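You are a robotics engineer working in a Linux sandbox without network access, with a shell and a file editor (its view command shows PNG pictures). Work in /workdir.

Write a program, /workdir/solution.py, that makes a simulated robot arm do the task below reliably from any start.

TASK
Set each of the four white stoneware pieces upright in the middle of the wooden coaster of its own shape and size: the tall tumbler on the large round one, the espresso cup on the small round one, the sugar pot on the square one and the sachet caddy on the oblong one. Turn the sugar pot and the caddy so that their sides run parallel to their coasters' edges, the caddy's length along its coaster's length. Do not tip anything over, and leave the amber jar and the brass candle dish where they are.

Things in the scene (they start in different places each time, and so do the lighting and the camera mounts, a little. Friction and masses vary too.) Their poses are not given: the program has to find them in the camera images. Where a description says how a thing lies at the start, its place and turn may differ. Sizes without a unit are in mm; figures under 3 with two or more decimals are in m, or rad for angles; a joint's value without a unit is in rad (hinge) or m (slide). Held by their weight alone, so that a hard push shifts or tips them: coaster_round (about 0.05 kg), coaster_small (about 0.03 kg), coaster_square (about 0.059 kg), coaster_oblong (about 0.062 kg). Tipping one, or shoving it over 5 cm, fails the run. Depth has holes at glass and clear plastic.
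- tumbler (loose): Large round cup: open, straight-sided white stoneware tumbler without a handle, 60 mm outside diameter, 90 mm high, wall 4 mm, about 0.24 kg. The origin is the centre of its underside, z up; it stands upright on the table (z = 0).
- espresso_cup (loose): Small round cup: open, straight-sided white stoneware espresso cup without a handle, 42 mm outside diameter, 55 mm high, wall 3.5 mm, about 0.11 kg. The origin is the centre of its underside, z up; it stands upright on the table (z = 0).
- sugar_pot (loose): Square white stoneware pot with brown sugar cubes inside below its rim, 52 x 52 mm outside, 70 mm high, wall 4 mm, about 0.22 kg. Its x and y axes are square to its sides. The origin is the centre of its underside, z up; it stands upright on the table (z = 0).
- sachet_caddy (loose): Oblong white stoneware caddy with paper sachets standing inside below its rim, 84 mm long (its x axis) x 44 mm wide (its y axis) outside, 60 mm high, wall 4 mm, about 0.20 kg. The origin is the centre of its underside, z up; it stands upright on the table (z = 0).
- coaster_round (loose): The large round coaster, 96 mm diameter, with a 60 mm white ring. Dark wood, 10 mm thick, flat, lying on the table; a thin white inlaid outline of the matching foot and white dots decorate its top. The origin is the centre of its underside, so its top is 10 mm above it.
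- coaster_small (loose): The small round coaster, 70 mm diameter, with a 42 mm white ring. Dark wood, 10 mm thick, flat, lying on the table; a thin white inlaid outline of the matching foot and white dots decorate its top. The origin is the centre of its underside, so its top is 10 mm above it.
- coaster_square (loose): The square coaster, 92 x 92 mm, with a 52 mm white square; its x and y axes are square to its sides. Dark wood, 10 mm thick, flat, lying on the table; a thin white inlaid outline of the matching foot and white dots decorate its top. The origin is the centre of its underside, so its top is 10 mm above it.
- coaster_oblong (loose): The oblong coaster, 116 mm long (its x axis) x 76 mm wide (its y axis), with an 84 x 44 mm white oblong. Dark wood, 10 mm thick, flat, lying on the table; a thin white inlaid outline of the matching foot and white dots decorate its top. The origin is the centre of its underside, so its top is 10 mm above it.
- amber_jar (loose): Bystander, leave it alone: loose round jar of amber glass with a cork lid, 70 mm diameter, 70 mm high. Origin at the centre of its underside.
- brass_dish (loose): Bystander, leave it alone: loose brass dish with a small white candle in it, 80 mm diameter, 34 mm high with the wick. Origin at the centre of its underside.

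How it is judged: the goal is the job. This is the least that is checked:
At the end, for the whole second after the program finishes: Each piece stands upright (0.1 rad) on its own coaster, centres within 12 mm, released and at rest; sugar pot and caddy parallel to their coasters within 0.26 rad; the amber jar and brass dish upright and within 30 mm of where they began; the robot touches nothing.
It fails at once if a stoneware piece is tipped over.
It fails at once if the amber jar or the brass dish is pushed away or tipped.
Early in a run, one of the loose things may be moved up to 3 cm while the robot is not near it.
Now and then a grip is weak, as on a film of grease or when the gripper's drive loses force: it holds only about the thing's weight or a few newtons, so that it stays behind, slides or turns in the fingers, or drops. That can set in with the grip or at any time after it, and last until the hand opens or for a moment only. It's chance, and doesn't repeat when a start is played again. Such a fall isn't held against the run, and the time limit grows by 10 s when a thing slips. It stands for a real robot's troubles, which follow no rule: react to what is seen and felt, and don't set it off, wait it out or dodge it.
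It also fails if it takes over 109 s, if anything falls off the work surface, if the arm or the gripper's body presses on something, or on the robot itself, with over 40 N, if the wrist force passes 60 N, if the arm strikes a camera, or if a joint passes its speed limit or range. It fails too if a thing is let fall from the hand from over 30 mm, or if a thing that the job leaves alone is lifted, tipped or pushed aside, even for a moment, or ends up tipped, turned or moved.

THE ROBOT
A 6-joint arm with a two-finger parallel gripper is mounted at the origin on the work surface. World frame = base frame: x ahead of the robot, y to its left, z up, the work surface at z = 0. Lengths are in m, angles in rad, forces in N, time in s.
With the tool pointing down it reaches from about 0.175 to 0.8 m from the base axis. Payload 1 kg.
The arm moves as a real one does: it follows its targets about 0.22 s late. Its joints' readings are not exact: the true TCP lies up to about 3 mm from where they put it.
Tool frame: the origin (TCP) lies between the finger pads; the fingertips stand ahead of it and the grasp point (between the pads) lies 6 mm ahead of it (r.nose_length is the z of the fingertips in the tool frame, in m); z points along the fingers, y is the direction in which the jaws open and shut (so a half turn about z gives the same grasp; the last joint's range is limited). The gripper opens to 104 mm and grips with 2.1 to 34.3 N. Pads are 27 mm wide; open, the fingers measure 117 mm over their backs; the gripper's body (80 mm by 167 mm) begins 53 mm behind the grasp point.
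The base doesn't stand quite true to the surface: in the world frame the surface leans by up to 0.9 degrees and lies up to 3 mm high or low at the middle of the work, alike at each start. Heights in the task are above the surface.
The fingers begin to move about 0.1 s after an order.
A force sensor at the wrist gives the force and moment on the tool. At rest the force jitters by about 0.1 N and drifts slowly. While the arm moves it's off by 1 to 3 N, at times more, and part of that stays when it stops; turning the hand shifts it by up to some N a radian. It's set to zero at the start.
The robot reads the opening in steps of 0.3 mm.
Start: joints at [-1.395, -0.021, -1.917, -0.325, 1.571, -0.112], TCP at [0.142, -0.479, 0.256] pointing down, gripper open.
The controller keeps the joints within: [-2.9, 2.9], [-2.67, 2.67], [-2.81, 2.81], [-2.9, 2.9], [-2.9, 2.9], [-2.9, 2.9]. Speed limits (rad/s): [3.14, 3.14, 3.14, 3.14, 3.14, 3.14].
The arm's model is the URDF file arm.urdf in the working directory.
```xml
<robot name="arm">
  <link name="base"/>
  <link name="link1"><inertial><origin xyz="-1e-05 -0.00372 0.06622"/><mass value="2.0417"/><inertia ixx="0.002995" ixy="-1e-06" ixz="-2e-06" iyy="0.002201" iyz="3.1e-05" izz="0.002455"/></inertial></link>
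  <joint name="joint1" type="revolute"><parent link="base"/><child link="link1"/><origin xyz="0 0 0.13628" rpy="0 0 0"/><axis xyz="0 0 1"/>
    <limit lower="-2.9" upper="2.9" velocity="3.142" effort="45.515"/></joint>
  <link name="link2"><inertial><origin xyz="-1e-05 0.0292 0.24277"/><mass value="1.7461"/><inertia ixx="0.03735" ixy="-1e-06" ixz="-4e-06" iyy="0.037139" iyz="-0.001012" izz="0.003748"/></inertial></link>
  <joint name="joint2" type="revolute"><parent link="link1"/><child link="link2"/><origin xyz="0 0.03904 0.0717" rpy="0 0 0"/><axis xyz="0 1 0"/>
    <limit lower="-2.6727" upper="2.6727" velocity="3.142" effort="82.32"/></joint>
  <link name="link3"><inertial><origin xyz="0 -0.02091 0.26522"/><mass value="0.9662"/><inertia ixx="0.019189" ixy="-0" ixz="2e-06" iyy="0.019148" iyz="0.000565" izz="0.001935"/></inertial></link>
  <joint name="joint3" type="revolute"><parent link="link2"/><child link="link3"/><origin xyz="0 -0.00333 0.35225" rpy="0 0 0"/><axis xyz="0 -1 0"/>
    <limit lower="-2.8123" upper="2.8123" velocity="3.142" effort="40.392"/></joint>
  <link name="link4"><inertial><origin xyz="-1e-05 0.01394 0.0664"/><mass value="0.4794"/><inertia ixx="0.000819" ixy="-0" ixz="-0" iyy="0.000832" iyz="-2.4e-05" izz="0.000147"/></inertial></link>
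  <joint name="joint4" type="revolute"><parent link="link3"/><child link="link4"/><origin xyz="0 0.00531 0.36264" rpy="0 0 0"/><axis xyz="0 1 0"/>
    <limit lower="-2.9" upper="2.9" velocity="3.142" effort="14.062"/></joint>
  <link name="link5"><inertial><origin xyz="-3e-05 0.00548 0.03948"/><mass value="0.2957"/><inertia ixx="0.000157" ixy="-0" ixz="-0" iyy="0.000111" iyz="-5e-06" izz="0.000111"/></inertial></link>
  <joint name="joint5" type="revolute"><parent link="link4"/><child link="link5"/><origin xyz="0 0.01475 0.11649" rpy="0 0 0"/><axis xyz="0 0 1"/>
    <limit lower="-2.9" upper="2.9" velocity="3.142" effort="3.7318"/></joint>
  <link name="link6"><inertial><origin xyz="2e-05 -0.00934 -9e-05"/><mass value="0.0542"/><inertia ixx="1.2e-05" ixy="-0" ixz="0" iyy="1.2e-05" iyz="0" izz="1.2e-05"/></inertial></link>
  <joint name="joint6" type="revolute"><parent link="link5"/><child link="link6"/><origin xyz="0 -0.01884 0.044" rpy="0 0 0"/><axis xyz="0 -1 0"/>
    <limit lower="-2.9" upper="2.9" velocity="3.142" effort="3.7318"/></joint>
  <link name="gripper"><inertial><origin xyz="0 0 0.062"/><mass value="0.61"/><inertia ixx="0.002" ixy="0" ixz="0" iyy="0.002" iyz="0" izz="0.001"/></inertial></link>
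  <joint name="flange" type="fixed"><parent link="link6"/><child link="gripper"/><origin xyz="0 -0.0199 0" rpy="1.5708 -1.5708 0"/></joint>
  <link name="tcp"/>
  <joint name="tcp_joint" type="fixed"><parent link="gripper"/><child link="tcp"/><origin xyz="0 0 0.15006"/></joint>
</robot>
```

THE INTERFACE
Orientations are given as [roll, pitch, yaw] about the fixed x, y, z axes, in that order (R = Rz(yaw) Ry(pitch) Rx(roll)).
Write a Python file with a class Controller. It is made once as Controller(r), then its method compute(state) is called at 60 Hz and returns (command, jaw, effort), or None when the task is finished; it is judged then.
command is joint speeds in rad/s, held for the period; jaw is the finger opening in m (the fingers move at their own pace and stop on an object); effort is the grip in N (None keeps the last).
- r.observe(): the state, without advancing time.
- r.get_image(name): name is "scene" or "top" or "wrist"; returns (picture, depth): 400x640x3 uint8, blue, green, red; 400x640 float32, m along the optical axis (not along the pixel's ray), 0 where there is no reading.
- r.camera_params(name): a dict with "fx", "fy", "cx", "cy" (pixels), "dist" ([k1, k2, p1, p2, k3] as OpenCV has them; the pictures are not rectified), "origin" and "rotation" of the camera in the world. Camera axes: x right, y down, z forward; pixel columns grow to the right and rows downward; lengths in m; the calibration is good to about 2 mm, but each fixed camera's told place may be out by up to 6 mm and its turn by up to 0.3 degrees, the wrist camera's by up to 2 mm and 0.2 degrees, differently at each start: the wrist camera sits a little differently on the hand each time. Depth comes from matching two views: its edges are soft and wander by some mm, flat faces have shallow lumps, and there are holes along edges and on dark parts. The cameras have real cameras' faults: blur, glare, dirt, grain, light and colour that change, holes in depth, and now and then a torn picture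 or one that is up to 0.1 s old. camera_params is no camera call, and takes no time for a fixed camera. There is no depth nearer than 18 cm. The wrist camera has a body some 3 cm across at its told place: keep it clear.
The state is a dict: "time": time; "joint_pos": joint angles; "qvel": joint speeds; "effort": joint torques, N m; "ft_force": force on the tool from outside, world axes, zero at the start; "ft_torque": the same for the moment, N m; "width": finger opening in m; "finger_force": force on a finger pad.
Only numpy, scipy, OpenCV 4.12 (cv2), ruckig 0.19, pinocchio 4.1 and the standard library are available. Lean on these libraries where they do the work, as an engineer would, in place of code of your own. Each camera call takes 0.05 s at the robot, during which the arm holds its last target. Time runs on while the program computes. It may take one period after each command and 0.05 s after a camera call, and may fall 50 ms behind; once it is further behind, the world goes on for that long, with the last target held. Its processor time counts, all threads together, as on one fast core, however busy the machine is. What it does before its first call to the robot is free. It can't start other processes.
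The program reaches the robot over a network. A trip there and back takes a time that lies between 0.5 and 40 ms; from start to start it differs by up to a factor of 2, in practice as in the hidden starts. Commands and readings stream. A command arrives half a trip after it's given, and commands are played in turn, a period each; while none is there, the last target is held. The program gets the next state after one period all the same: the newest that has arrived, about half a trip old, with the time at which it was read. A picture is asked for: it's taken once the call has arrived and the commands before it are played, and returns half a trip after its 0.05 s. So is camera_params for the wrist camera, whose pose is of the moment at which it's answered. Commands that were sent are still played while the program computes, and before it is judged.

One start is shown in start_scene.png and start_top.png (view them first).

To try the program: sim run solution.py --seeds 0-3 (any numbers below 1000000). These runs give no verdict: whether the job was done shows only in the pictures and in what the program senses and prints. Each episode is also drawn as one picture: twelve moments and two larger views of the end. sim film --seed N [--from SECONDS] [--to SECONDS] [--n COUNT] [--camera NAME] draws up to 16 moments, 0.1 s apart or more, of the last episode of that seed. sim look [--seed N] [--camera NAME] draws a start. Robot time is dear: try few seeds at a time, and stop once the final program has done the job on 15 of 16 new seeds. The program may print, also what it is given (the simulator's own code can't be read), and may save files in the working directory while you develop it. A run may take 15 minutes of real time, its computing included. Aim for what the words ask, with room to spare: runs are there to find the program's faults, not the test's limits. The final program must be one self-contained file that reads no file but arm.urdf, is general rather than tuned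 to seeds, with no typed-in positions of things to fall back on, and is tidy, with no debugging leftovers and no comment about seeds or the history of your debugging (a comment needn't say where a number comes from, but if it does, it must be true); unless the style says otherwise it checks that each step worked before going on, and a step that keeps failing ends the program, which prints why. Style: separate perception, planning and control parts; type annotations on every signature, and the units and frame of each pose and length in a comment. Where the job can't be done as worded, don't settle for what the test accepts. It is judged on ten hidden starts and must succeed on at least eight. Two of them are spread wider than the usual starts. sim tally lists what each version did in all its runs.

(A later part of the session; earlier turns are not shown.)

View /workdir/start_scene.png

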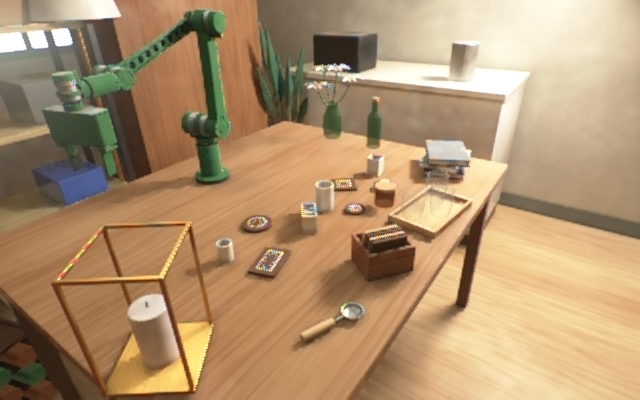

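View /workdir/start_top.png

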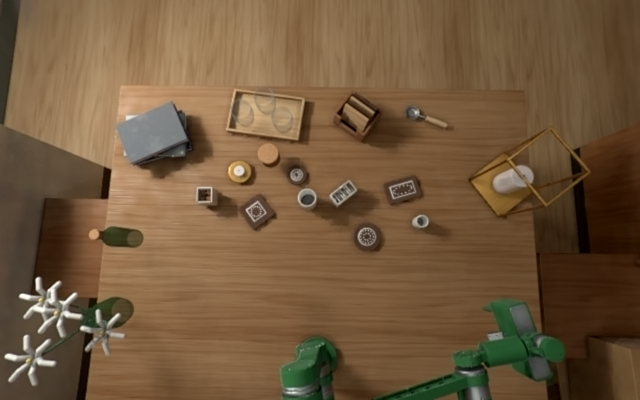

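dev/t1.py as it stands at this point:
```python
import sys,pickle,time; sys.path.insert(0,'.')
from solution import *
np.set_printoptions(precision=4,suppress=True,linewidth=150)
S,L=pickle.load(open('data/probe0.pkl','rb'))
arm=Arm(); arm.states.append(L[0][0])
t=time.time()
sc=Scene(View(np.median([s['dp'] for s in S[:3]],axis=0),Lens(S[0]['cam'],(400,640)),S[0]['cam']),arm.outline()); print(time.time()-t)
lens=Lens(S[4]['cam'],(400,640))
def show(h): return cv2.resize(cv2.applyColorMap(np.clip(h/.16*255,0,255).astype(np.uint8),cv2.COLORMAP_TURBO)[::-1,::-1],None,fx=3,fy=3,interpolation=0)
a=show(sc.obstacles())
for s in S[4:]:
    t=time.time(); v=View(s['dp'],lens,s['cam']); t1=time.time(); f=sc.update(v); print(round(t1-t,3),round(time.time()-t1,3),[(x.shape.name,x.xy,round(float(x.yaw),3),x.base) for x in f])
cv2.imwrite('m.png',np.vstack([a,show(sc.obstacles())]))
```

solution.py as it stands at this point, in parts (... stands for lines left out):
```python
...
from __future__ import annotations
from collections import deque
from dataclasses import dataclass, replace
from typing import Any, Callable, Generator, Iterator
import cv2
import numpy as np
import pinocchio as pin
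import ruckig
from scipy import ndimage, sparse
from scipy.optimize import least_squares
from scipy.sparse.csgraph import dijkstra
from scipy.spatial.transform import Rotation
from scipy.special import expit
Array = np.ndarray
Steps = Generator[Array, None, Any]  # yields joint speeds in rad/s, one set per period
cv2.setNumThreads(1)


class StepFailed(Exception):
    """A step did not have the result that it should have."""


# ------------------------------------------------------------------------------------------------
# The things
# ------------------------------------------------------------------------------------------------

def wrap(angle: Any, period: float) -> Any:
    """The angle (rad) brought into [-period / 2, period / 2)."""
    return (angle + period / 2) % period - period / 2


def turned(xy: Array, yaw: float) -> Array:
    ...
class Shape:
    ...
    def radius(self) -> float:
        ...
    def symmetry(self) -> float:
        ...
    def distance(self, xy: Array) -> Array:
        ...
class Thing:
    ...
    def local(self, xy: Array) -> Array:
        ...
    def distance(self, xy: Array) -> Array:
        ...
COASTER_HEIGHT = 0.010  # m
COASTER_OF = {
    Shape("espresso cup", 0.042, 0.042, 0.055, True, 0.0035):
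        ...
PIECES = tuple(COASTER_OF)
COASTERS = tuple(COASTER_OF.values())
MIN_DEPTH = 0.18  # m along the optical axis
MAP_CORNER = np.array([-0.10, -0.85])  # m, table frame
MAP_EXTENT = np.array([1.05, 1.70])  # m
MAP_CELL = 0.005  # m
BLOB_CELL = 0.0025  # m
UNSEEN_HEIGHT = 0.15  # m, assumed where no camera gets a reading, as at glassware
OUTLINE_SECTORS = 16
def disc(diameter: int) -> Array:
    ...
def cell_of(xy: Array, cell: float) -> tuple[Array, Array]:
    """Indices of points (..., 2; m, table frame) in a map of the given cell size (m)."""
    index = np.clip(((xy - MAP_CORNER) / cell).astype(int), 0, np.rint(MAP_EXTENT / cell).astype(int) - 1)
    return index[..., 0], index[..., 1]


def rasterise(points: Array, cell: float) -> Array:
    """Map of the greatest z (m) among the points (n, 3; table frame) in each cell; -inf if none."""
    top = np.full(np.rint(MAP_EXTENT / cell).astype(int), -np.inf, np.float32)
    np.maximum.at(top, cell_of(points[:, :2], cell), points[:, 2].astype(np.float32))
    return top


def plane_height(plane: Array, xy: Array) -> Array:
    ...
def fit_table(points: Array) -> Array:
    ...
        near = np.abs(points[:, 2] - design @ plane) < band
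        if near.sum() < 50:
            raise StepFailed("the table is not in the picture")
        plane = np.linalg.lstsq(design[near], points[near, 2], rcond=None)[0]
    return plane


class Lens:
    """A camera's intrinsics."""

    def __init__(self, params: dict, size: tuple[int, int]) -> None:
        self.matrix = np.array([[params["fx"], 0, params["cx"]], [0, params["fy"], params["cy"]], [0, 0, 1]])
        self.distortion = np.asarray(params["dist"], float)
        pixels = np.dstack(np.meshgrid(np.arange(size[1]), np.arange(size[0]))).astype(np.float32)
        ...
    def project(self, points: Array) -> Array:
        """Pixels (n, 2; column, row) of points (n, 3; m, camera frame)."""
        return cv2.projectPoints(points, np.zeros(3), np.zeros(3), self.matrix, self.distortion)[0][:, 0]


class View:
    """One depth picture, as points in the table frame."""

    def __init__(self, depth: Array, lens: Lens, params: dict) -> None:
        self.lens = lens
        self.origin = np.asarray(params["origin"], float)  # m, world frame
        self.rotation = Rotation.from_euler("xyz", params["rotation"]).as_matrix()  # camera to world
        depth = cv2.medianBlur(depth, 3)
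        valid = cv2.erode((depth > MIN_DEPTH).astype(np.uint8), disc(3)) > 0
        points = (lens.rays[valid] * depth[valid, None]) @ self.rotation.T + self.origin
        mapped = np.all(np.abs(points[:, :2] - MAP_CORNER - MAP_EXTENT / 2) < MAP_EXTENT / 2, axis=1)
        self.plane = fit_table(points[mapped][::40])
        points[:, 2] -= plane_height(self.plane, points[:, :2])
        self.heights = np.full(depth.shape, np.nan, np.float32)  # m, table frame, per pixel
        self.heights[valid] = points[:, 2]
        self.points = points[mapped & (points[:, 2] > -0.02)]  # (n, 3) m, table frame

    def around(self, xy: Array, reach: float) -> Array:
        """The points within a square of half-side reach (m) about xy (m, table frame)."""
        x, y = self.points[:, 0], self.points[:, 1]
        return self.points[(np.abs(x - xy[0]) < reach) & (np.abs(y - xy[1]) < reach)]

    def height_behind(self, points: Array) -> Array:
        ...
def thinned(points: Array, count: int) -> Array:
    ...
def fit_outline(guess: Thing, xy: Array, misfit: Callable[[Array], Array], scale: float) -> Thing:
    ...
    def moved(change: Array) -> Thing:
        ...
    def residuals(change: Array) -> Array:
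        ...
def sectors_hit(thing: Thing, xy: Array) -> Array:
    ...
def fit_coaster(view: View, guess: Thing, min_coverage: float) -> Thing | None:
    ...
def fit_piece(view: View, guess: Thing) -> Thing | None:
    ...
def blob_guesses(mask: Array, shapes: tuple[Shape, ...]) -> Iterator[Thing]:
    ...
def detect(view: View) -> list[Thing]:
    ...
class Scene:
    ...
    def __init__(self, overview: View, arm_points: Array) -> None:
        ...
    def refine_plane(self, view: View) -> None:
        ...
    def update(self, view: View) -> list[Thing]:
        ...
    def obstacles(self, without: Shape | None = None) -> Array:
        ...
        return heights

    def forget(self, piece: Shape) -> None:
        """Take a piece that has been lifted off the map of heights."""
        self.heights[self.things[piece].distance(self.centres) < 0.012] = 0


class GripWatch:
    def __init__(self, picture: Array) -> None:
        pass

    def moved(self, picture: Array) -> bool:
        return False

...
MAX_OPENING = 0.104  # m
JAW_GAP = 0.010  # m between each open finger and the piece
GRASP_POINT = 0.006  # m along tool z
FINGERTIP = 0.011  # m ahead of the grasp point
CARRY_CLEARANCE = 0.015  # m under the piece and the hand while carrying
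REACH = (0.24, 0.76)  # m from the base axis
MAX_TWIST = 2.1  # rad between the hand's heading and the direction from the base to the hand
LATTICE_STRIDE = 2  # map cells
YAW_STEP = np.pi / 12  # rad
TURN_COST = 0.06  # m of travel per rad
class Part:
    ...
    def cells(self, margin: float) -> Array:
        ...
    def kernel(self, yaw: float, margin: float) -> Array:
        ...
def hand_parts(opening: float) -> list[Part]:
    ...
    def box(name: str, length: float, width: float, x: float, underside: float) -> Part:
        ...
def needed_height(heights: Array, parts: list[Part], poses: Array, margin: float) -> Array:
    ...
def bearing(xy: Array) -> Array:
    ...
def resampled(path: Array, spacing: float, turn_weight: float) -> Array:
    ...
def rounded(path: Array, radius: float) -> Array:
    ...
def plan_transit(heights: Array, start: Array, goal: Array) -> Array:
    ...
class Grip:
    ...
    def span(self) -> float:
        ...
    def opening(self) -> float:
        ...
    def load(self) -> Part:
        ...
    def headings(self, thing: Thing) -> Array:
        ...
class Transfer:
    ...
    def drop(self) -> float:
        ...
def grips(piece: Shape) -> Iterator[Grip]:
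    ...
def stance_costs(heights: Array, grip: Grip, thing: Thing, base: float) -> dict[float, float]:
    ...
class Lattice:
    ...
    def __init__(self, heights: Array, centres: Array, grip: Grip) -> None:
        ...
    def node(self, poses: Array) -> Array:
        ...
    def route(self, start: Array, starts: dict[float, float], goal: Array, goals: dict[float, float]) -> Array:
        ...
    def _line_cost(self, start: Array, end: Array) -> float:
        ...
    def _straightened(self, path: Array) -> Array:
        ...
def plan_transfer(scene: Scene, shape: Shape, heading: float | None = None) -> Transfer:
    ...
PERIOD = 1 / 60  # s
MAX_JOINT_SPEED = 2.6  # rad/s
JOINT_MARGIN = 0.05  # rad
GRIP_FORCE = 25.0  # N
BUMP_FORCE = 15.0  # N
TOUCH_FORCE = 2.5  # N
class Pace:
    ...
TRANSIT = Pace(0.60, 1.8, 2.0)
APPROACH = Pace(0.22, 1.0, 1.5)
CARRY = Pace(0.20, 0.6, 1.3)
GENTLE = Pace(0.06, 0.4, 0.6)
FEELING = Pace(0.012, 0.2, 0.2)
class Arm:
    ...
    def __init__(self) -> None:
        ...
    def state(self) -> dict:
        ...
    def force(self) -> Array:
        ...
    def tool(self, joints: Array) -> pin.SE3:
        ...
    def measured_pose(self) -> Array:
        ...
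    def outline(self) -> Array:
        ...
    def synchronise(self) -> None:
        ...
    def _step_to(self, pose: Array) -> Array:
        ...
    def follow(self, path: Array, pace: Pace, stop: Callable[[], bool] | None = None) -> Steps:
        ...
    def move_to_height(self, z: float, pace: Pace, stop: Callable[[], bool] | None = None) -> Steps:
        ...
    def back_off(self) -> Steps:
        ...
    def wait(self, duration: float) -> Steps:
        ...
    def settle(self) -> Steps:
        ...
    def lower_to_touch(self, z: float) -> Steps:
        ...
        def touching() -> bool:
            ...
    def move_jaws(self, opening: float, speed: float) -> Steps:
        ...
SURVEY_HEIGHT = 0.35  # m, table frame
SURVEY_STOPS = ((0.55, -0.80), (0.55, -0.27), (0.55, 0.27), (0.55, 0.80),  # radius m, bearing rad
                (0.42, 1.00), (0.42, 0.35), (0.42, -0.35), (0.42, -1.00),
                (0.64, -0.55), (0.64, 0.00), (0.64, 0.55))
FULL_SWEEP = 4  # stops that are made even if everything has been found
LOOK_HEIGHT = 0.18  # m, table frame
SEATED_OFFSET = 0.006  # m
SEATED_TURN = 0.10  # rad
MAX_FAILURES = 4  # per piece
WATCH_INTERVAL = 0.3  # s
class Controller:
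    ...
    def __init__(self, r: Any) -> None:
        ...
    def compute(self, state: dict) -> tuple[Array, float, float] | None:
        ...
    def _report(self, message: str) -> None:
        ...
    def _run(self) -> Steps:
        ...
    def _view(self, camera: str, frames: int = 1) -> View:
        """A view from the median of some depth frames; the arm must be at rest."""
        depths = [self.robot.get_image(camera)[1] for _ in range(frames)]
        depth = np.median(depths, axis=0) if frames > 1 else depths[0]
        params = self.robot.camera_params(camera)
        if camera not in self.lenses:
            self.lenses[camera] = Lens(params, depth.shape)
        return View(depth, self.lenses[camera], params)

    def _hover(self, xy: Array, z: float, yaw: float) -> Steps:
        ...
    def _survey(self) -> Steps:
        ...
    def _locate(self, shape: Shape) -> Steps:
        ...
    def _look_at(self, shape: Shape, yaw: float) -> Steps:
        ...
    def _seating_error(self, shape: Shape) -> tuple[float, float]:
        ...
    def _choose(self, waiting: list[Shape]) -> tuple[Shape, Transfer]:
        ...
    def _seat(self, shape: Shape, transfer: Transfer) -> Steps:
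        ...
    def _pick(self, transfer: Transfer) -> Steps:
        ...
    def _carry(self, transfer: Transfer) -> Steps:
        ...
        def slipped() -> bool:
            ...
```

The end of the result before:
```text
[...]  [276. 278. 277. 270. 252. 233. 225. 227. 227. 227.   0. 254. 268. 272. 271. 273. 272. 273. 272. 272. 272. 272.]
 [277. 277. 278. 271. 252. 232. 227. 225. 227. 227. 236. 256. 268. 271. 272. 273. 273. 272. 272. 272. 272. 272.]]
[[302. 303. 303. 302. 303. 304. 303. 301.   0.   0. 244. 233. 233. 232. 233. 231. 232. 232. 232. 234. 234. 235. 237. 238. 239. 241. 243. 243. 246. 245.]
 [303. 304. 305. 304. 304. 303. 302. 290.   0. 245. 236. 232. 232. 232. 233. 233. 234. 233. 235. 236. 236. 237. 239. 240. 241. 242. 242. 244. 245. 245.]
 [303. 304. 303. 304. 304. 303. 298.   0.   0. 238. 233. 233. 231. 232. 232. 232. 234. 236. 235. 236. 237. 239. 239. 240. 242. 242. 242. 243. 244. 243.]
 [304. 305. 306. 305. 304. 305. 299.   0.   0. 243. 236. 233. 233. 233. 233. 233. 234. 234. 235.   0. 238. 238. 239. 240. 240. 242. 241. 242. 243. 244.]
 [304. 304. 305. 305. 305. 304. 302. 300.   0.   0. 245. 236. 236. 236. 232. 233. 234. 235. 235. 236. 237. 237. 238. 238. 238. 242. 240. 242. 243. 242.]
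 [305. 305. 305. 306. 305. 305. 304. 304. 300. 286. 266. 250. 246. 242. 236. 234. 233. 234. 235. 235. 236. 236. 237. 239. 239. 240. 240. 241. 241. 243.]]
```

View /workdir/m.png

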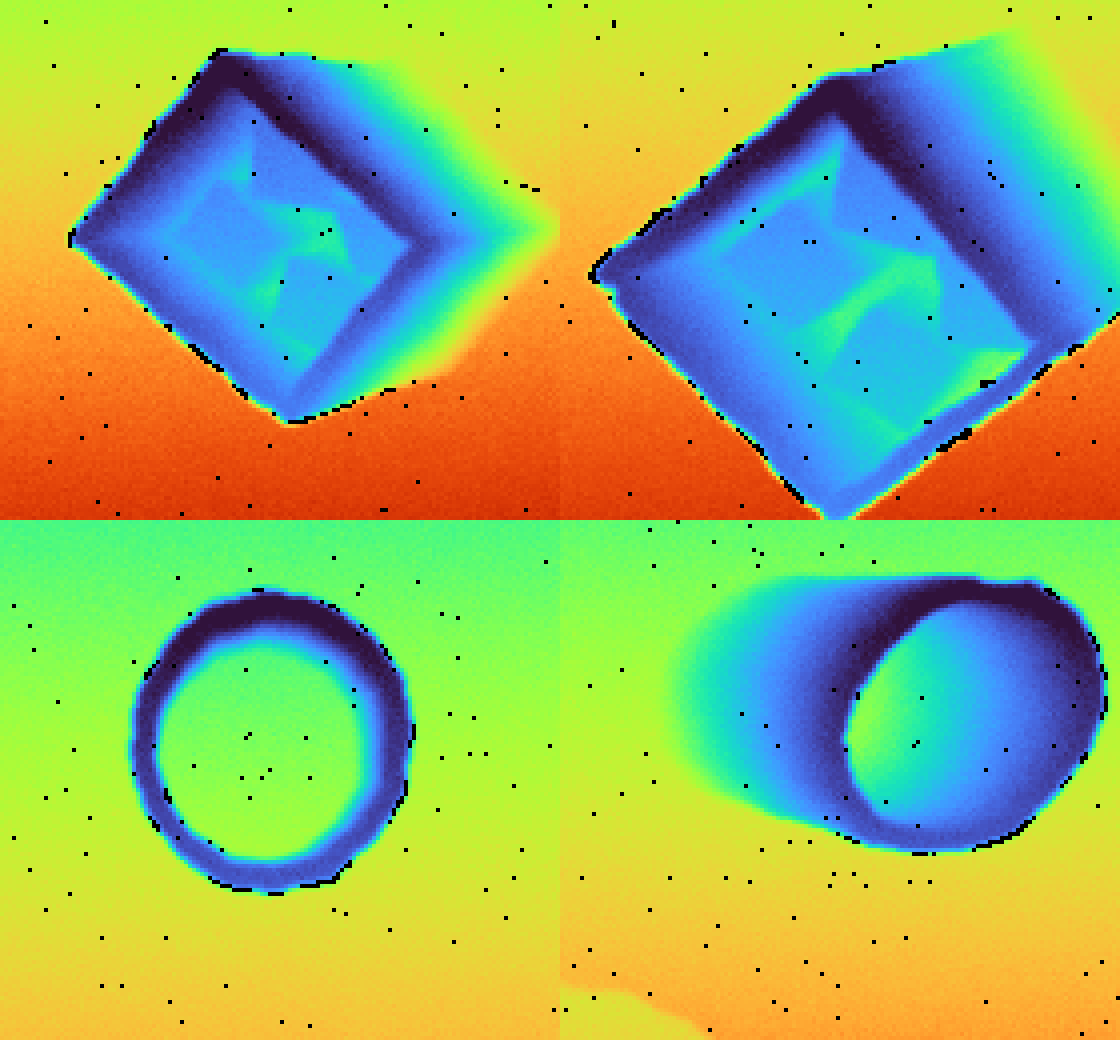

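```bash
cd /workdir; python3 - <<'EOF'
s=open('solution.py').read()
a=s.index("        depth = cv2.medianBlur(depth, 3)"); b=s.index("    def around(")
s=s[:a]+'''        depth = cv2.medianBlur(depth, 3)
        valid = trustworthy(depth)
        to_world = np.c_[self.rotation, self.origin]
        x, y, z = cv2.split(cv2.transform(lens.rays * depth[..., None], to_world))
        middle, half = (MAP_CORNER + MAP_EXTENT / 2).tolist(), (MAP_EXTENT / 2).tolist()
        mapped = valid & (np.abs(x - middle[0]) < half[0]) & (np.abs(y - middle[1]) < half[1])
        self.plane = fit_table(np.column_stack([axis[::7, ::7][mapped[::7, ::7]] for axis in (x, y, z)]))
        a, b, c = self.plane.tolist()
        self.heights = np.where(valid, z - (a * x + b * y + c), np.nan)  # m, table frame, per pixel
        mapped &= self.heights > -0.02
        self.points = np.array([x[mapped], y[mapped], self.heights[mapped]]).T  # (n, 3) m, table frame

'''+s[b:]
s=s.replace('''class Lens:''','''def trustworthy(depth: Array) -> Array:
    """Mask of the pixels of a depth picture (m) that do not blend a near and a far surface."""
    square = np.ones((3, 3), np.uint8)
    holes = (depth < MIN_DEPTH).astype(np.uint8)
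    nearest = cv2.erode(np.where(holes, np.float32(np.inf), depth), square)
    large_holes = cv2.morphologyEx(holes, cv2.MORPH_OPEN, disc(7))
    unsure = cv2.dilate(holes, square) | cv2.dilate(large_holes, disc(9))
    return (unsure == 0) & (depth - nearest < 0.018 * depth)


class Lens:''')
s=s.replace('''    index = np.clip(((xy - MAP_CORNER) / cell).astype(int), 0, np.rint(MAP_EXTENT / cell).astype(int) - 1)
    return index[..., 0], index[..., 1]''','''    row, column = (np.clip(((xy[..., axis] - MAP_CORNER[axis]) / cell).astype(int),
                           0, round(MAP_EXTENT[axis] / cell) - 1) for axis in (0, 1))
    return row, column''')
s=s.replace('''    np.maximum.at(top, cell_of(points[:, :2], cell), points[:, 2].astype(np.float32))''','''    row, column = cell_of(points, cell)
    np.maximum.at(top.ravel(), row * top.shape[1] + column, points[:, 2].astype(np.float32))''')
open('solution.py','w').write(s)
EOF
export OMP_NUM_THREADS=1 OPENBLAS_NUM_THREADS=1; python3 dev/t1.py
```

View /workdir/m.png

```text
2.430046319961548
0.709 0.08 []
0.517 0.171 [('sugar pot', array([ 0.4799, -0.0903]), 0.17, 0.0), ('large round coaster', array([ 0.3888, -0.204 ]), 0.0, 0.0)]
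0.268 0.149 [('sugar pot', array([ 0.4786, -0.089 ]), 0.16, 0.0), ('large round coaster', array([ 0.3866, -0.2048]), 0.785, 0.0)]
0.016 0.258 [('sugar pot', array([ 0.4777, -0.0891]), 1.74, 0.0), ('small round coaster', array([0.4346, 0.2621]), 0.785, 0.0), ('large round coaster', array([ 0.3859, -0.2067]), 0.785, 0.0)]
0.016 0.079 [('small round coaster', array([0.4339, 0.2615]), 2.191, 0.0)]
0.017 0.076 [('small round coaster', array([0.4334, 0.2621]), 1.571, 0.0)]
0.017 0.075 [('sugar pot', array([ 0.4784, -0.0879]), 1.743, 0.0), ('small round coaster', array([0.4346, 0.263 ]), 1.571, 0.0)]
0.013 0.282 [('espresso cup', array([ 0.4831, -0.2515]), 1.326, 0.0), ('sugar pot', array([ 0.4793, -0.0889]), 0.167, 0.0), ('large round coaster', array([ 0.3863, -0.2052]), 0.633, 0.0)]
0.014 0.209 [('espresso cup', array([ 0.4839, -0.2522]), 0.0, 0.0), ('sugar pot', array([ 0.4795, -0.0899]), 1.737, 0.0), ('large round coaster', array([ 0.3872, -0.204 ]), 3.142, 0.0)]
0.015 0.217 [('espresso cup', array([ 0.4837, -0.2525]), 1.571, 0.0), ('sugar pot', array([ 0.4794, -0.0902]), 1.733, 0.0), ('large round coaster', array([ 0.3872, -0.2044]), 0.785, 0.0)]
```

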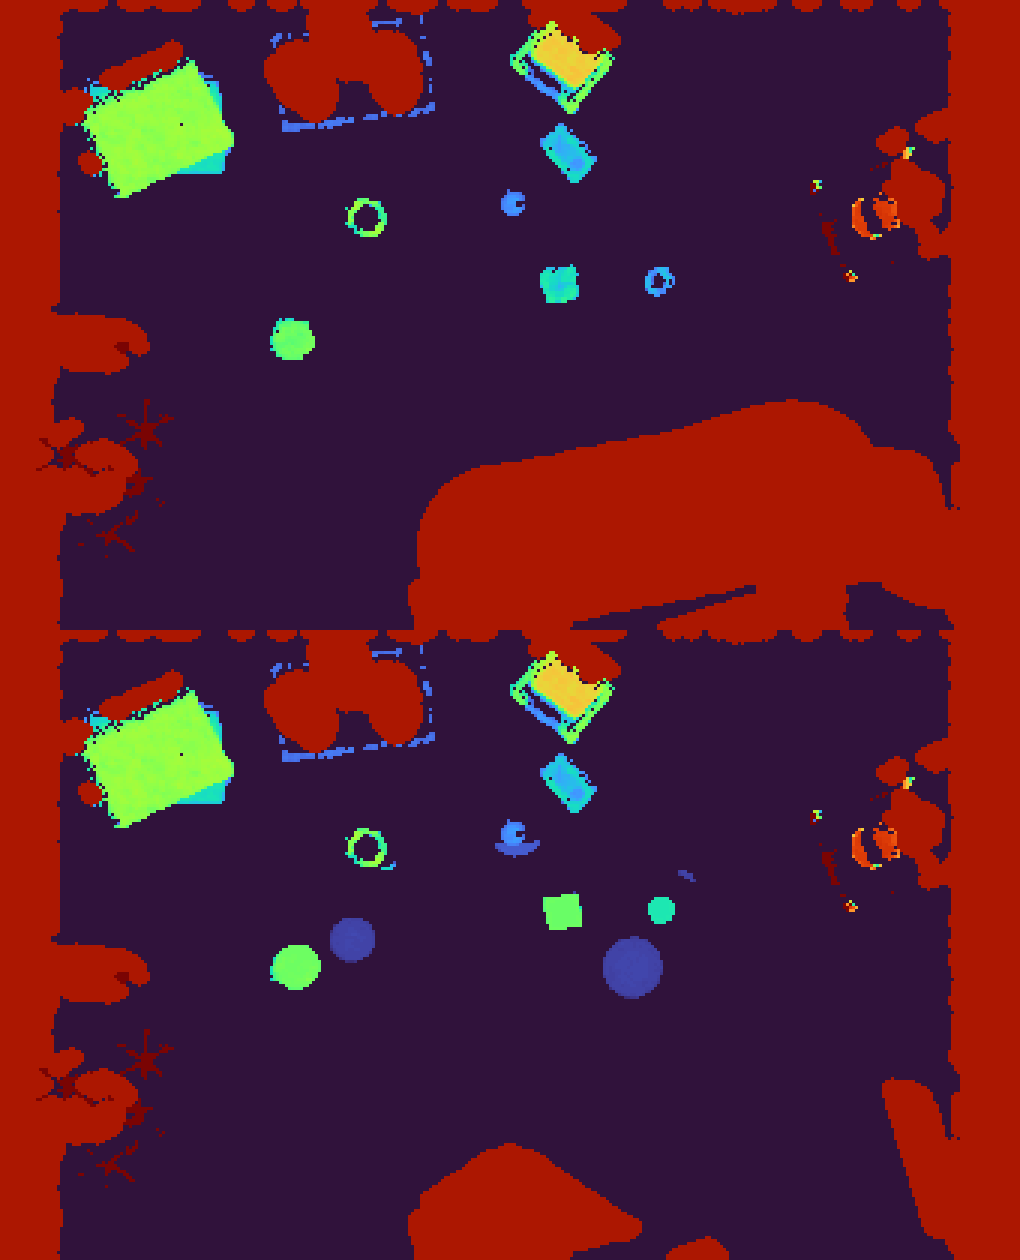

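```bash
cd /workdir; python3 - <<'EOF'
s=open('solution.py').read()
s=s.replace('''    def __init__(self, depth: Array, lens: Lens, params: dict) -> None:
''','''    def __init__(self, depth: Array, lens: Lens, params: dict, keep_edges: bool = False) -> None:
        """keep_edges keeps the blurred pixels at edges, and with them the thinnest things."""
''')
s=s.replace('''        depth = cv2.medianBlur(depth, 3)
        valid = trustworthy(depth)
''','''        depth = depth if keep_edges else cv2.medianBlur(depth, 3)
        valid = depth > MIN_DEPTH if keep_edges else trustworthy(depth)
''')
s=s.replace("return View(depth, self.lenses[camera], params)","return View(depth, self.lenses[camera], params, keep_edges=camera == \"top\")")
open('solution.py','w').write(s)
EOF
cat > dev/go.sh <<'EOF'
#!/bin/bash
cd /workdir; cat solution.py dev/rec.py > dev/rec_run.py; sim run dev/rec_run.py --seeds $1
EOF
chmod +x dev/go.sh; time dev/go.sh 1
```

```text
seed 1: stopped at 69.53 s: the program stopped with an error, or used up its computing time (69.53 s, 4.95 s of it while the program computed)
  peaks (forces smoothed over 0.04 s; joint_speed as a share of its limit): {'wrist_N': 6.17, 'joint_speed': 0.59}
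  printed:
    Traceback (most recent call last):
      File "/workdir/dev/rec_run.py", line 1010, in compute
        if out is None or st['time']>135: s.save()
                                          ~~~~~~^^
      File "/workdir/dev/rec_run.py", line 1004, in save
        _pk.dump((s.shots,s.log),open(f'data/run_{k}.pkl','wb')); print('saved',k)
        ~~~~~~~~^^^^^^^^^^^^^^^^^^^^^^^^^^^^^^^^^^^^^^^^^^^^^^^^
    OSError: [Errno 27] File too large
       in-hand coaster (array([ 0.92087178, -0.65410099]), np.float64(0.0)) [-0.00095244  0.00076975 -0.00011256  0.00293851]
       touch True 0.009510850730932628 drop 0.026982258230447767
     23.9 s  espresso cup: on its coaster, 5.3 mm and 0.00 rad off
       in-hand coaster (array([-0.26589386, -1.10879367]), np.float64(0.0011600940021900819)) [-7.92899319e-04  1.61036326e-03 -5.71534752e-05  3.12963673e-03]
       touch True 0.009971798666199946 drop 0.0268948483467102
     40.0 s  sachet caddy: on its coaster, 4.9 mm and 0.01 rad off
       in-hand coaster (array([ 0.53941537, -0.492205  ]), np.float64(0.006458464954991361)) [ 0.00073726  0.00212642 -0.00015353  0.00248662]
       touch True 0.010566545131597778 drop 0.027294229924678795
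     54.4 s  sugar pot: on its coaster, 5.7 mm and 0.01 rad off
       in-hand coaster (array([ 0.20701847, -0.24011238]), np.float64(0.0)) [7.34788390e-04 1.99163108e-03 3.55070366e-08 3.94428457e-03]
       touch True 0.01015362578248813 drop 0.027187296390533452
     69.5 s  tumbler: on its coaster, 4.4 mm and 0.00 rad off
     69.5 s  done: all four pieces were seen on their coasters
seed 1 drawn, picture: /workdir/pics/film_2_1.png
1 run

real	3m22.484s
user	0m0.040s
sys	0m0.031s
```

View /workdir/pics/film_2_1.png

```bash
cd /workdir; ls -la data; df -h . | tail -1; wc -l solution.py
```

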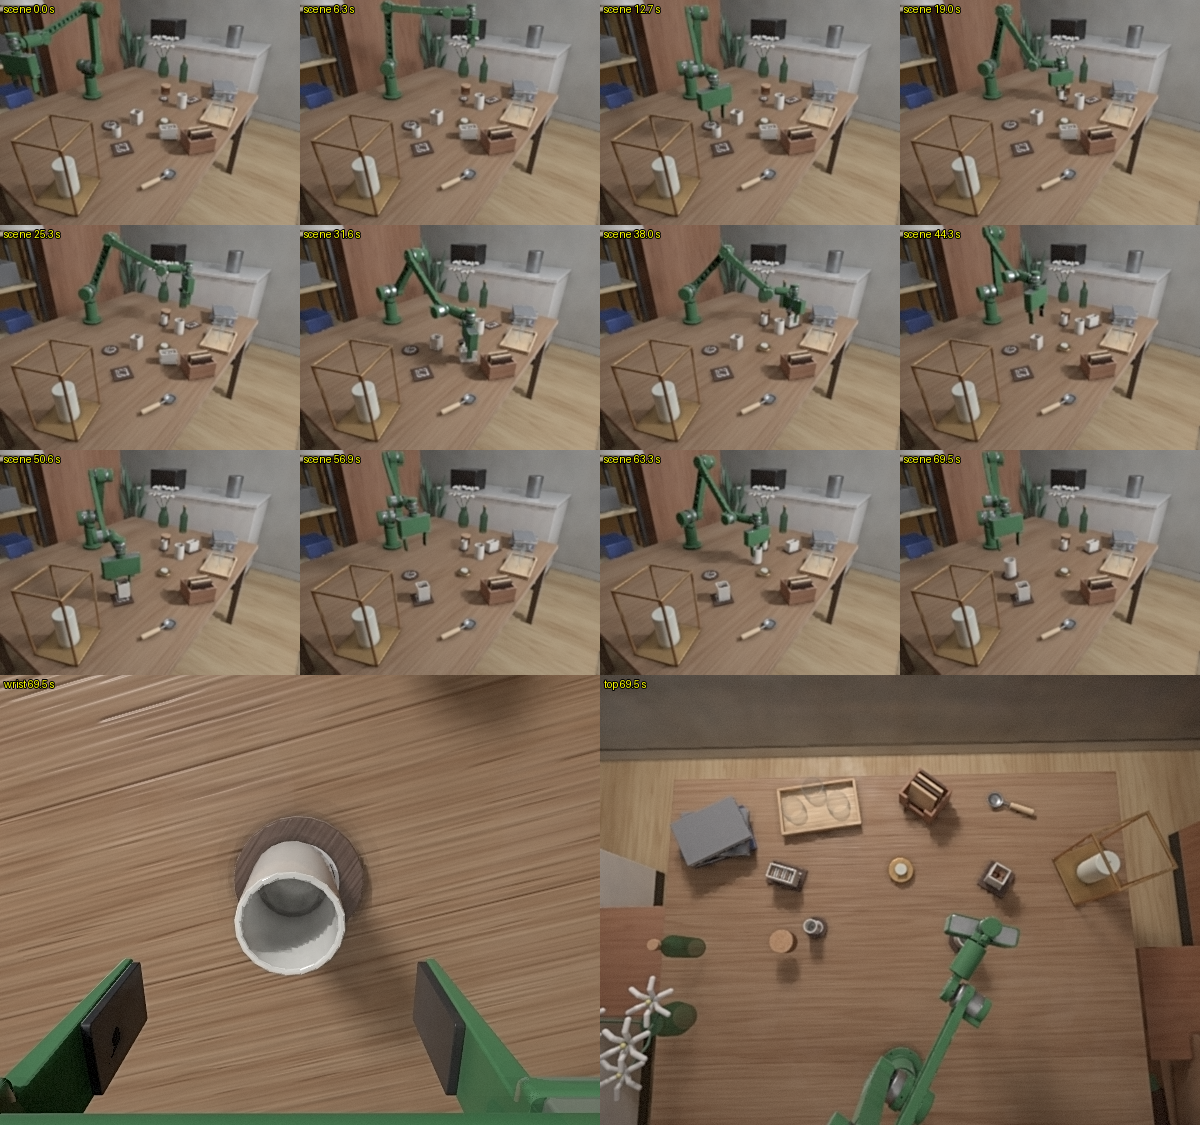

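```text
total 90572
drwxr-xr-x 2 agent agent     4096 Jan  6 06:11 .
drwxr-xr-x 5 agent agent     4096 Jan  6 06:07 ..
-rw-r--r-- 1 agent agent 25624811 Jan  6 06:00 probe0.pkl
-rw-r--r-- 1 agent agent 67108864 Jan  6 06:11 run_2719_997.pkl
/dev/vda        252G  1.8G   80G   3% /
980 solution.py
```

```bash
cd /workdir; python3 - <<'EOF'
import pickle,numpy as np,cv2,os
u=pickle._Unpickler(open('data/run_2719_997.pkl','rb'))
try: u.load()
except Exception as e: print(repr(e))
S=[v for v in u.memo.values() if isinstance(v,dict) and 'im' in v and 'plane' in v]
print(len(S)); os.makedirs('data/r_a',exist_ok=True)
pickle.dump(S,open('data/r_a/shots0.pkl','wb'))
for i,s in enumerate(S): print(i,s['name'],round(s['t'],2),s['pose'].round(3),round(s['jaw'],3),s['cam'] is not None, round(s['st']['finger_force'],1),s['st']['width'],s['st']['ft_force'].round(1))
H=[s for s in S if s['jaw']==0]
ims=[cv2.resize(s['im'],None,fx=.5,fy=.5,interpolation=cv2.INTER_AREA) for s in H][:32]
while len(ims)%4: ims.append(ims[0]*0)
cv2.imwrite('m.png',np.vstack([np.hstack(ims[i:i+4]) for i in range(0,len(ims),4)]))
EOF
rm data/run_2719_997.pkl
python3 - <<'EOF'
s=open('/workdir/dev/rec.py').read()
s=s.replace("""        _pk.dump((s.shots,s.log),open(f'data/run_{k}.pkl','wb')); print('saved',k)""","""        _os.makedirs(f'data/r_{k}',exist_ok=True)
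        for i in range(0,len(s.shots),40): _pk.dump(s.shots[i:i+40],open(f'data/r_{k}/shots{i//40}.pkl','wb'))
        _pk.dump(s.log,open(f'data/r_{k}/log.pkl','wb')); print('saved',k)""")
open('/workdir/dev/rec.py','w').write(s)
EOF
```

View /workdir/m.png

```text
EOFError()
52
0 top 0.0 [0. 0. 0. 0.] 0.104 False 0.0 0.103846 [0. 0. 0.]
1 top 0.0 [0. 0. 0. 0.] 0.104 False 0.0 0.103846 [0. 0. 0.]
2 top 0.0 [0. 0. 0. 0.] 0.104 True 0.0 0.103846 [0. 0. 0.]
3 wrist 1.68 [ 0.383 -0.395  0.35  -0.8  ] 0.104 True 0.0 0.103846 [ 0.3  0.8 -0.1]
4 wrist 3.38 [ 0.53  -0.147  0.35  -0.27 ] 0.104 True 0.0 0.103846 [ 0.4  1.5 -0. ]
5 wrist 5.07 [0.53  0.147 0.35  0.27 ] 0.104 True 0.0 0.103846 [0.3 1.9 0.1]
6 wrist 6.62 [0.383 0.395 0.35  0.8  ] 0.104 True 0.0 0.103846 [0.1 3.  0. ]
7 wrist 8.76 [ 0.433  0.26   0.18  -0.524] 0.104 True 0.0 0.103846 [0.6 1.2 0.2]
8 wrist 8.94 [ 0.433  0.26   0.18  -0.524] 0.104 True 0.0 0.103846 [0.3 1.1 0.2]
9 wrist 11.12 [ 0.483 -0.252  0.18  -0.262] 0.104 True 0.0 0.103846 [ 0.9  1.7 -0.2]
10 wrist 11.37 [ 0.483 -0.252  0.18  -0.262] 0.104 True 0.0 0.103846 [1.  1.6 0. ]
11 wrist 14.2 [ 0.485 -0.253  0.033 -0.262] 0.0 False 25.0 0.040826 [0.6 1.6 0.6]
12 wrist 15.09 [ 0.485 -0.253  0.048 -0.262] 0.0 False 25.0 0.040826 [ 0.6  1.1 -1. ]
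13 wrist 15.47 [ 0.497 -0.236  0.048 -0.262] 0.0 False 25.0 0.040826 [ 0.6  1.1 -1.2]
14 wrist 15.85 [ 0.533 -0.189  0.048 -0.262] 0.0 False 25.0 0.040826 [ 0.2  1.2 -0.9]
15 wrist 16.23 [ 0.569 -0.139  0.048 -0.262] 0.0 False 25.0 0.040826 [ 0.4  2.1 -1.5]
16 wrist 16.61 [ 0.567 -0.079  0.048 -0.272] 0.0 False 25.0 0.040826 [ 1.6  0.6 -1.4]
17 wrist 16.99 [ 0.539 -0.027  0.048 -0.325] 0.0 False 25.0 0.040826 [ 0.3  1.4 -0.3]
18 wrist 17.37 [ 0.51   0.025  0.048 -0.379] 0.0 False 25.0 0.040826 [ 0.7  0.3 -2.3]
19 wrist 17.75 [ 0.481  0.075  0.048 -0.432] 0.0 False 25.0 0.040826 [ 0.3  1.8 -0.6]
20 wrist 18.13 [ 0.453  0.126  0.048 -0.485] 0.0 False 25.0 0.040826 [ 0.8  1.9 -1.3]
21 wrist 18.52 [ 0.433  0.179  0.051 -0.523] 0.0 False 25.0 0.040826 [ 0.3  1.4 -0.4]
22 wrist 18.9 [ 0.436  0.238  0.06  -0.524] 0.0 False 25.0 0.040826 [ 0.7  0.4 -0.1]
23 wrist 19.28 [ 0.436  0.263  0.06  -0.524] 0.0 False 25.0 0.040826 [ 1.5  1.1 -1.7]
24 wrist 19.67 [ 0.436  0.263  0.06  -0.524] 0.0 True 25.0 0.040826 [ 0.3  1.  -1.2]
25 wrist 23.54 [ 0.436  0.265  0.18  -0.518] 0.104 True 0.0 0.103572 [0.7 1.3 0.1]
26 wrist 23.73 [ 0.436  0.265  0.18  -0.518] 0.104 True 0.0 0.103846 [ 0.6  1.2 -0.1]
27 wrist 26.13 [0.607 0.359 0.18  1.247] 0.104 True 0.0 0.103846 [-1.   2.5 -0.2]
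28 wrist 26.31 [0.607 0.359 0.18  1.247] 0.104 True 0.0 0.103846 [-0.8  2.6 -0.2]
29 wrist 28.2 [ 0.695 -0.101  0.18   0.762] 0.104 True 0.0 0.103846 [ 0.1  3.1 -0. ]
30 wrist 28.29 [ 0.695 -0.101  0.18   0.762] 0.104 True 0.0 0.103846 [0.3 2.4 0.1]
31 wrist 30.94 [ 0.695 -0.104  0.035  0.765] 0.0 False 25.0 0.04384 [-0.3  3.   1.1]
32 wrist 31.84 [ 0.695 -0.104  0.05   0.765] 0.0 False 25.0 0.04384 [-0.3  2.5 -2.1]
33 wrist 32.23 [ 0.697 -0.084  0.05   0.845] 0.0 False 25.0 0.04384 [-0.5  1.8 -2.6]
34 wrist 32.61 [ 0.705 -0.027  0.05   1.072] 0.0 False 25.0 0.04384 [-0.1  2.  -2.8]
35 wrist 32.99 [0.71  0.032 0.05  1.291] 0.0 False 25.0 0.04384 [-1.9  2.8 -1.7]
36 wrist 33.38 [0.692 0.091 0.05  1.309] 0.0 False 25.0 0.04384 [-1.4  0.2 -3.6]
37 wrist 33.76 [0.671 0.149 0.052 1.309] 0.0 False 25.0 0.04384 [-0.8  1.1 -3.3]
38 wrist 34.14 [0.671 0.21  0.052 1.309] 0.0 False 25.0 0.04384 [-1.2  0.8 -2.8]
39 wrist 34.52 [0.665 0.272 0.052 1.309] 0.0 False 25.0 0.04384 [ 0.6  0.9 -1.9]
40 wrist 34.9 [0.635 0.321 0.062 1.281] 0.0 False 25.0 0.04384 [-0.   0.3 -3.5]
41 wrist 35.27 [0.604 0.353 0.062 1.251] 0.0 False 25.0 0.04384 [-1.4  2.9 -2.7]
42 wrist 35.81 [0.602 0.355 0.062 1.249] 0.0 True 25.0 0.04384 [-0.8  2.9 -2.1]
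43 wrist 39.66 [0.601 0.357 0.18  1.252] 0.104 True 0.0 0.103572 [-0.9  2.8  0.1]
44 wrist 39.82 [0.601 0.357 0.18  1.252] 0.104 True 0.0 0.103846 [-1.2  3.   0.1]
45 wrist 42.31 [ 0.58  -0.318  0.18  -0.578] 0.104 True 0.0 0.103846 [0.9 0.8 0.5]
46 wrist 42.47 [ 0.58  -0.318  0.18  -0.578] 0.104 True 0.0 0.103846 [0.6 1.  0.2]
47 wrist 44.04 [ 0.48  -0.09   0.18   0.169] 0.104 True 0.0 0.103846 [0.2 2.1 0.4]
48 wrist 44.22 [ 0.48  -0.09   0.18   0.169] 0.104 True 0.0 0.103846 [0.5 1.7 0.5]
49 wrist 46.78 [ 0.479 -0.089  0.039  0.167] 0.0 False 25.0 0.051786 [0.2 1.9 0.9]
50 wrist 47.7 [ 0.479 -0.089  0.054  0.167] 0.0 False 25.0 0.051786 [ 0.6  2.  -2.4]
51 wrist 48.08 [ 0.483 -0.109  0.054  0.085] 0.0 False 25.0 0.051786 [ 1.   1.5 -2. ]
```

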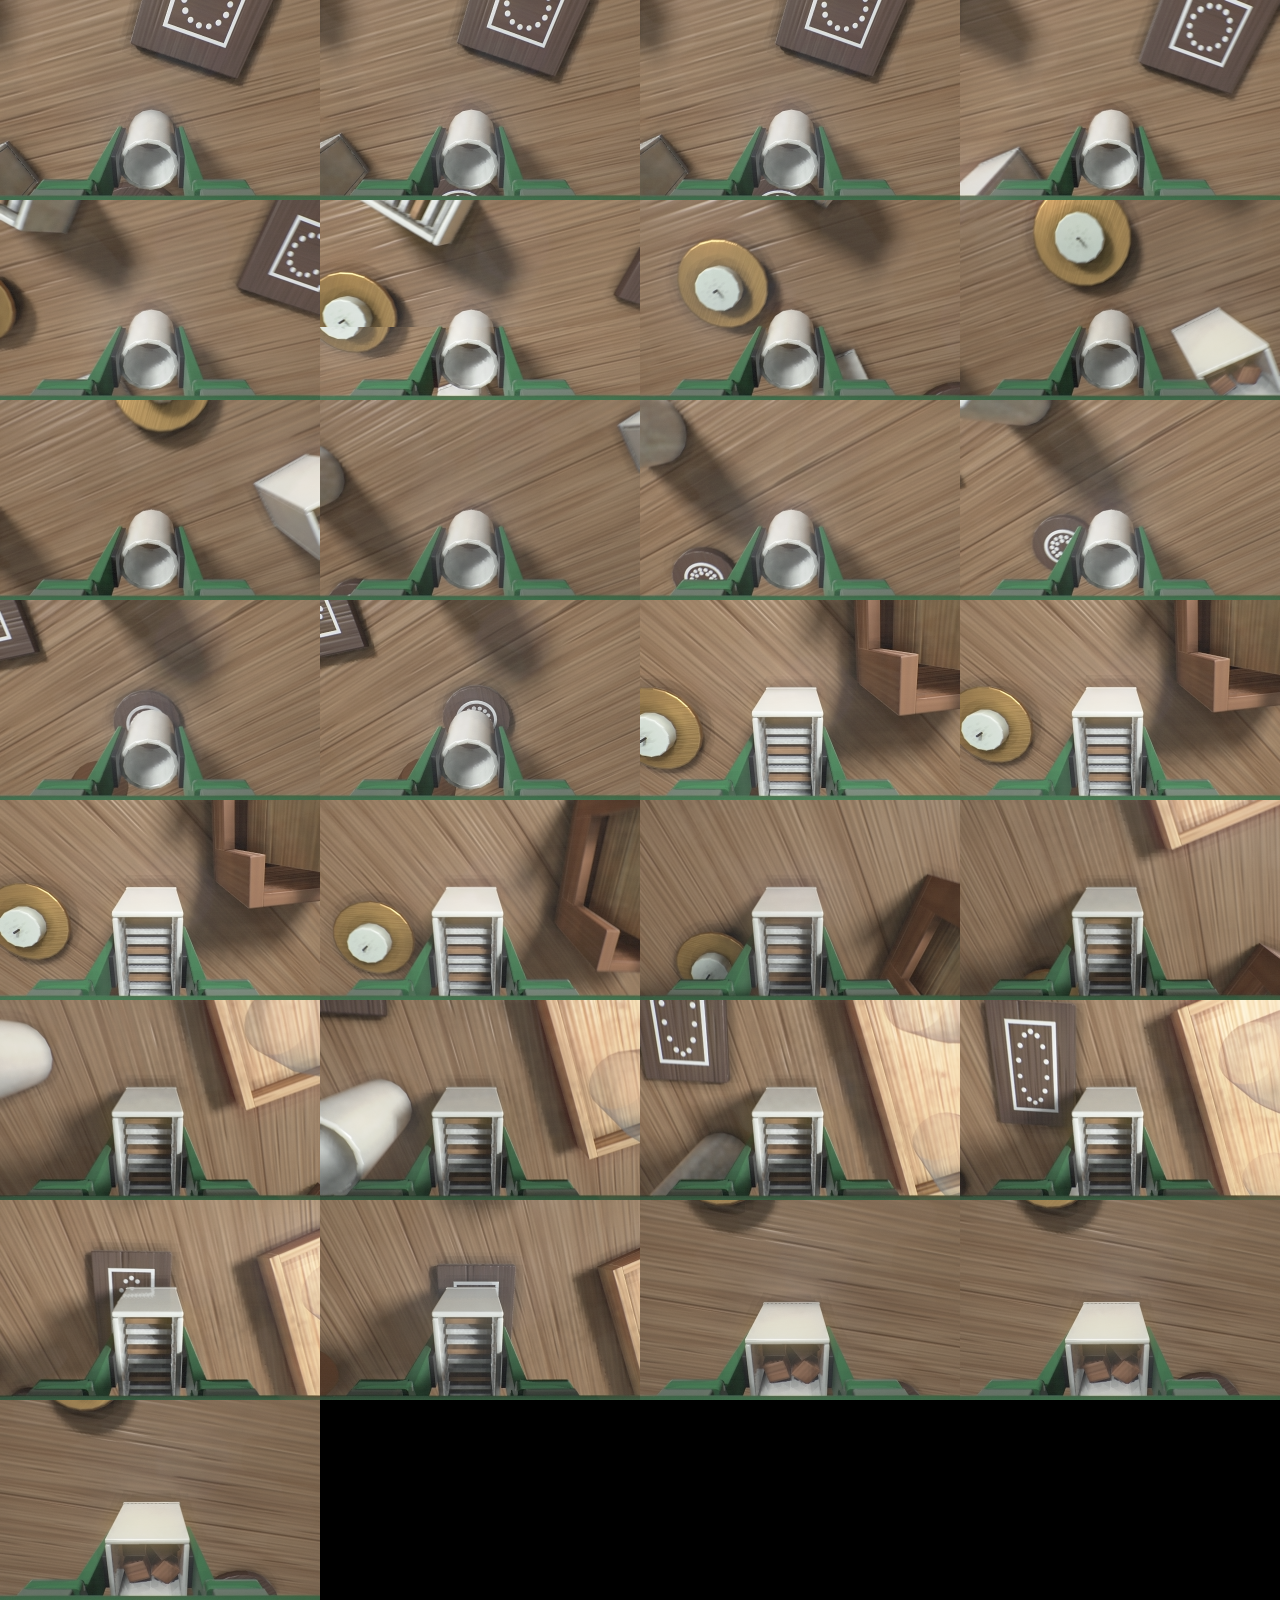

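```bash
cd /workdir; python3 - <<'EOF'
s=open('solution.py').read()
a=s.index("class GripWatch:"); b=s.index("# ------------------------------------------------------------------------------------------------\n# Planning")
s=s[:a]+'''def edge_directions(picture: Array) -> Array:
    """Two channels that give each pixel's edge direction, whatever the contrast and its sign."""
    grey = cv2.GaussianBlur(np.log(picture.mean(axis=2, dtype=np.float32) + 10), (0, 0), 1.3)
    gx, gy = cv2.spatialGradient(grey) if False else (cv2.Sobel(grey, -1, 1, 0, scale=1 / 8), cv2.Sobel(grey, -1, 0, 1, scale=1 / 8))
    return np.dstack([gx * gx - gy * gy, 2 * gx * gy]) / (gx * gx + gy * gy + 0.02 ** 2)[..., None]


class GripWatch:
    """Tells from wrist pictures whether the held piece has moved in the fingers.

    The camera rides on the hand, so the piece's mouth keeps its place in the picture. Between the
    jaws the piece can only slide or swing in ways that move its mouth up or down the picture.
    """

    SEARCH = 30  # pixels up and down
    MAX_SHIFT = 3  # pixels; a slide of 1 mm makes 1 to 2
    MIN_LIKENESS = 0.3

    def __init__(self, picture: Array, mouth: Array) -> None:
        """mouth (n, 2; column, row) outlines the part of the picture that shows the piece's top."""
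        mask = np.zeros(picture.shape[:2], np.uint8)
        cv2.fillConvexPoly(mask, cv2.convexHull(mouth.astype(np.int32)), 1)
        mask[-self.SEARCH:] = 0
        column, row, width, height = cv2.boundingRect(mask)
        self.window = np.s_[row - self.SEARCH:row + height + self.SEARCH, column:column + width]
        self.mask = mask[row:row + height, column:column + width, None].astype(np.float32)
        edges = edge_directions(picture[self.window])[self.SEARCH:-self.SEARCH]
        self.template = edges * self.mask

    def moved(self, picture: Array) -> bool:
        """Whether the piece's mouth is no longer where it was."""
        likeness = cv2.matchTemplate(edge_directions(picture[self.window]), self.template, cv2.TM_CCORR_NORMED, mask=self.mask[..., 0])[:, 0]
        self.dbg = likeness
        return abs(int(likeness.argmax()) - self.SEARCH) > self.MAX_SHIFT or likeness.max() < self.MIN_LIKENESS


'''+s[b:]
open('solution.py','w').write(s)
EOF
cat > dev/t3.py <<'EOF'
import sys,pickle,time; sys.path.insert(0,'.')
from solution import *
np.set_printoptions(precision=2,suppress=True,linewidth=220)
S=pickle.load(open('data/r_a/shots0.pkl','rb'))
arm=Arm(); c=S[3]['cam']; lens=Lens(c,(400,640)); T=arm.tool(S[3]['st']['joint_pos'])
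mount=T.inverse()*pin.SE3(Rotation.from_euler('xyz',c['rotation']).as_matrix(),c['origin'])
out=[]
for (a,b),sh in (((11,25),PIECES[0]),((31,43),PIECES[1]),((49,52),PIECES[2])):
    g=next(grips(sh)); p=Part(replace(g.load.outline)).cells(0.003); p=p[abs(p[:,1])<g.span*0.42]
    P=np.c_[p,np.full(len(p),GRASP_POINT+g.height-sh.height)]
    px=lens.project((P-mount.translation)@mount.rotation)-[6,0]
    w=GripWatch(S[a]['im'],px)
    im=S[a]['im'].copy(); cv2.polylines(im,[cv2.convexHull(px.astype(np.int32))],True,(0,0,255)); out.append(im[150:,150:450])
    for s in S[a+1:b]:
        t=time.time(); m=w.moved(s['im']); l=w.dbg; print(sh.name,m,l.argmax()-30,l.max().round(2),np.r_[l[:27],l[34:]].max().round(2),round(time.time()-t,4))
cv2.imwrite('m.png',cv2.resize(np.hstack(out),None,fx=1.5,fy=1.5))
# finger column from the depth hole
S2,_=pickle.load(open('data/probe0.pkl','rb')); d=S2[13]['dp']
for v in range(250,340,10):
    k=np.flatnonzero(cv2.medianBlur(d,5)[v,240:380]<.18)+240; print(v,k.mean() if len(k) else None,len(k))
print(lens.project((np.array([[.0135,0,.017],[.0135,0,.005],[.0135,0,-.01]])-mount.translation)@mount.rotation))
EOF
python3 dev/t3.py
```

View /workdir/m.png

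```text
espresso cup False 0 0.96 0.62 0.0224
espresso cup False 0 0.98 0.63 0.0195
espresso cup False 0 0.96 0.63 0.0152
espresso cup False 0 0.95 0.64 0.0161
espresso cup False 0 0.91 0.62 0.0155
espresso cup False 0 0.91 0.63 0.0149
espresso cup False 0 0.92 0.64 0.015
espresso cup False 0 0.93 0.63 0.0154
espresso cup False 0 0.94 0.64 0.0144
espresso cup False 0 0.94 0.64 0.0162
espresso cup False 0 0.94 0.63 0.015
espresso cup False 0 0.93 0.63 0.0147
espresso cup False 0 0.93 0.64 0.0158
sachet caddy False 0 0.99 0.71 0.0193
sachet caddy False 0 0.99 0.71 0.0193
sachet caddy False 0 0.87 0.67 0.0191
sachet caddy False 0 0.68 0.58 0.0214
sachet caddy False 1 0.62 0.52 0.022
sachet caddy False 1 0.62 0.5 0.0213
sachet caddy False 1 0.62 0.5 0.0215
sachet caddy False 1 0.62 0.49 0.0183
sachet caddy False 1 0.62 0.49 0.019
sachet caddy False 1 0.62 0.49 0.0163
sachet caddy False 1 0.63 0.49 0.0169
sugar pot False 0 0.98 0.54 0.0168
sugar pot False 0 0.98 0.55 0.0142
250 None 0
260 300.0 37
270 299.5 40
280 299.0 45
290 296.5 50
300 295.5 54
310 295.5 60
320 293.5 64
330 292.5 68
[[308.4  249.68]
 [307.5  263.2 ]
 [306.16 283.28]]
```

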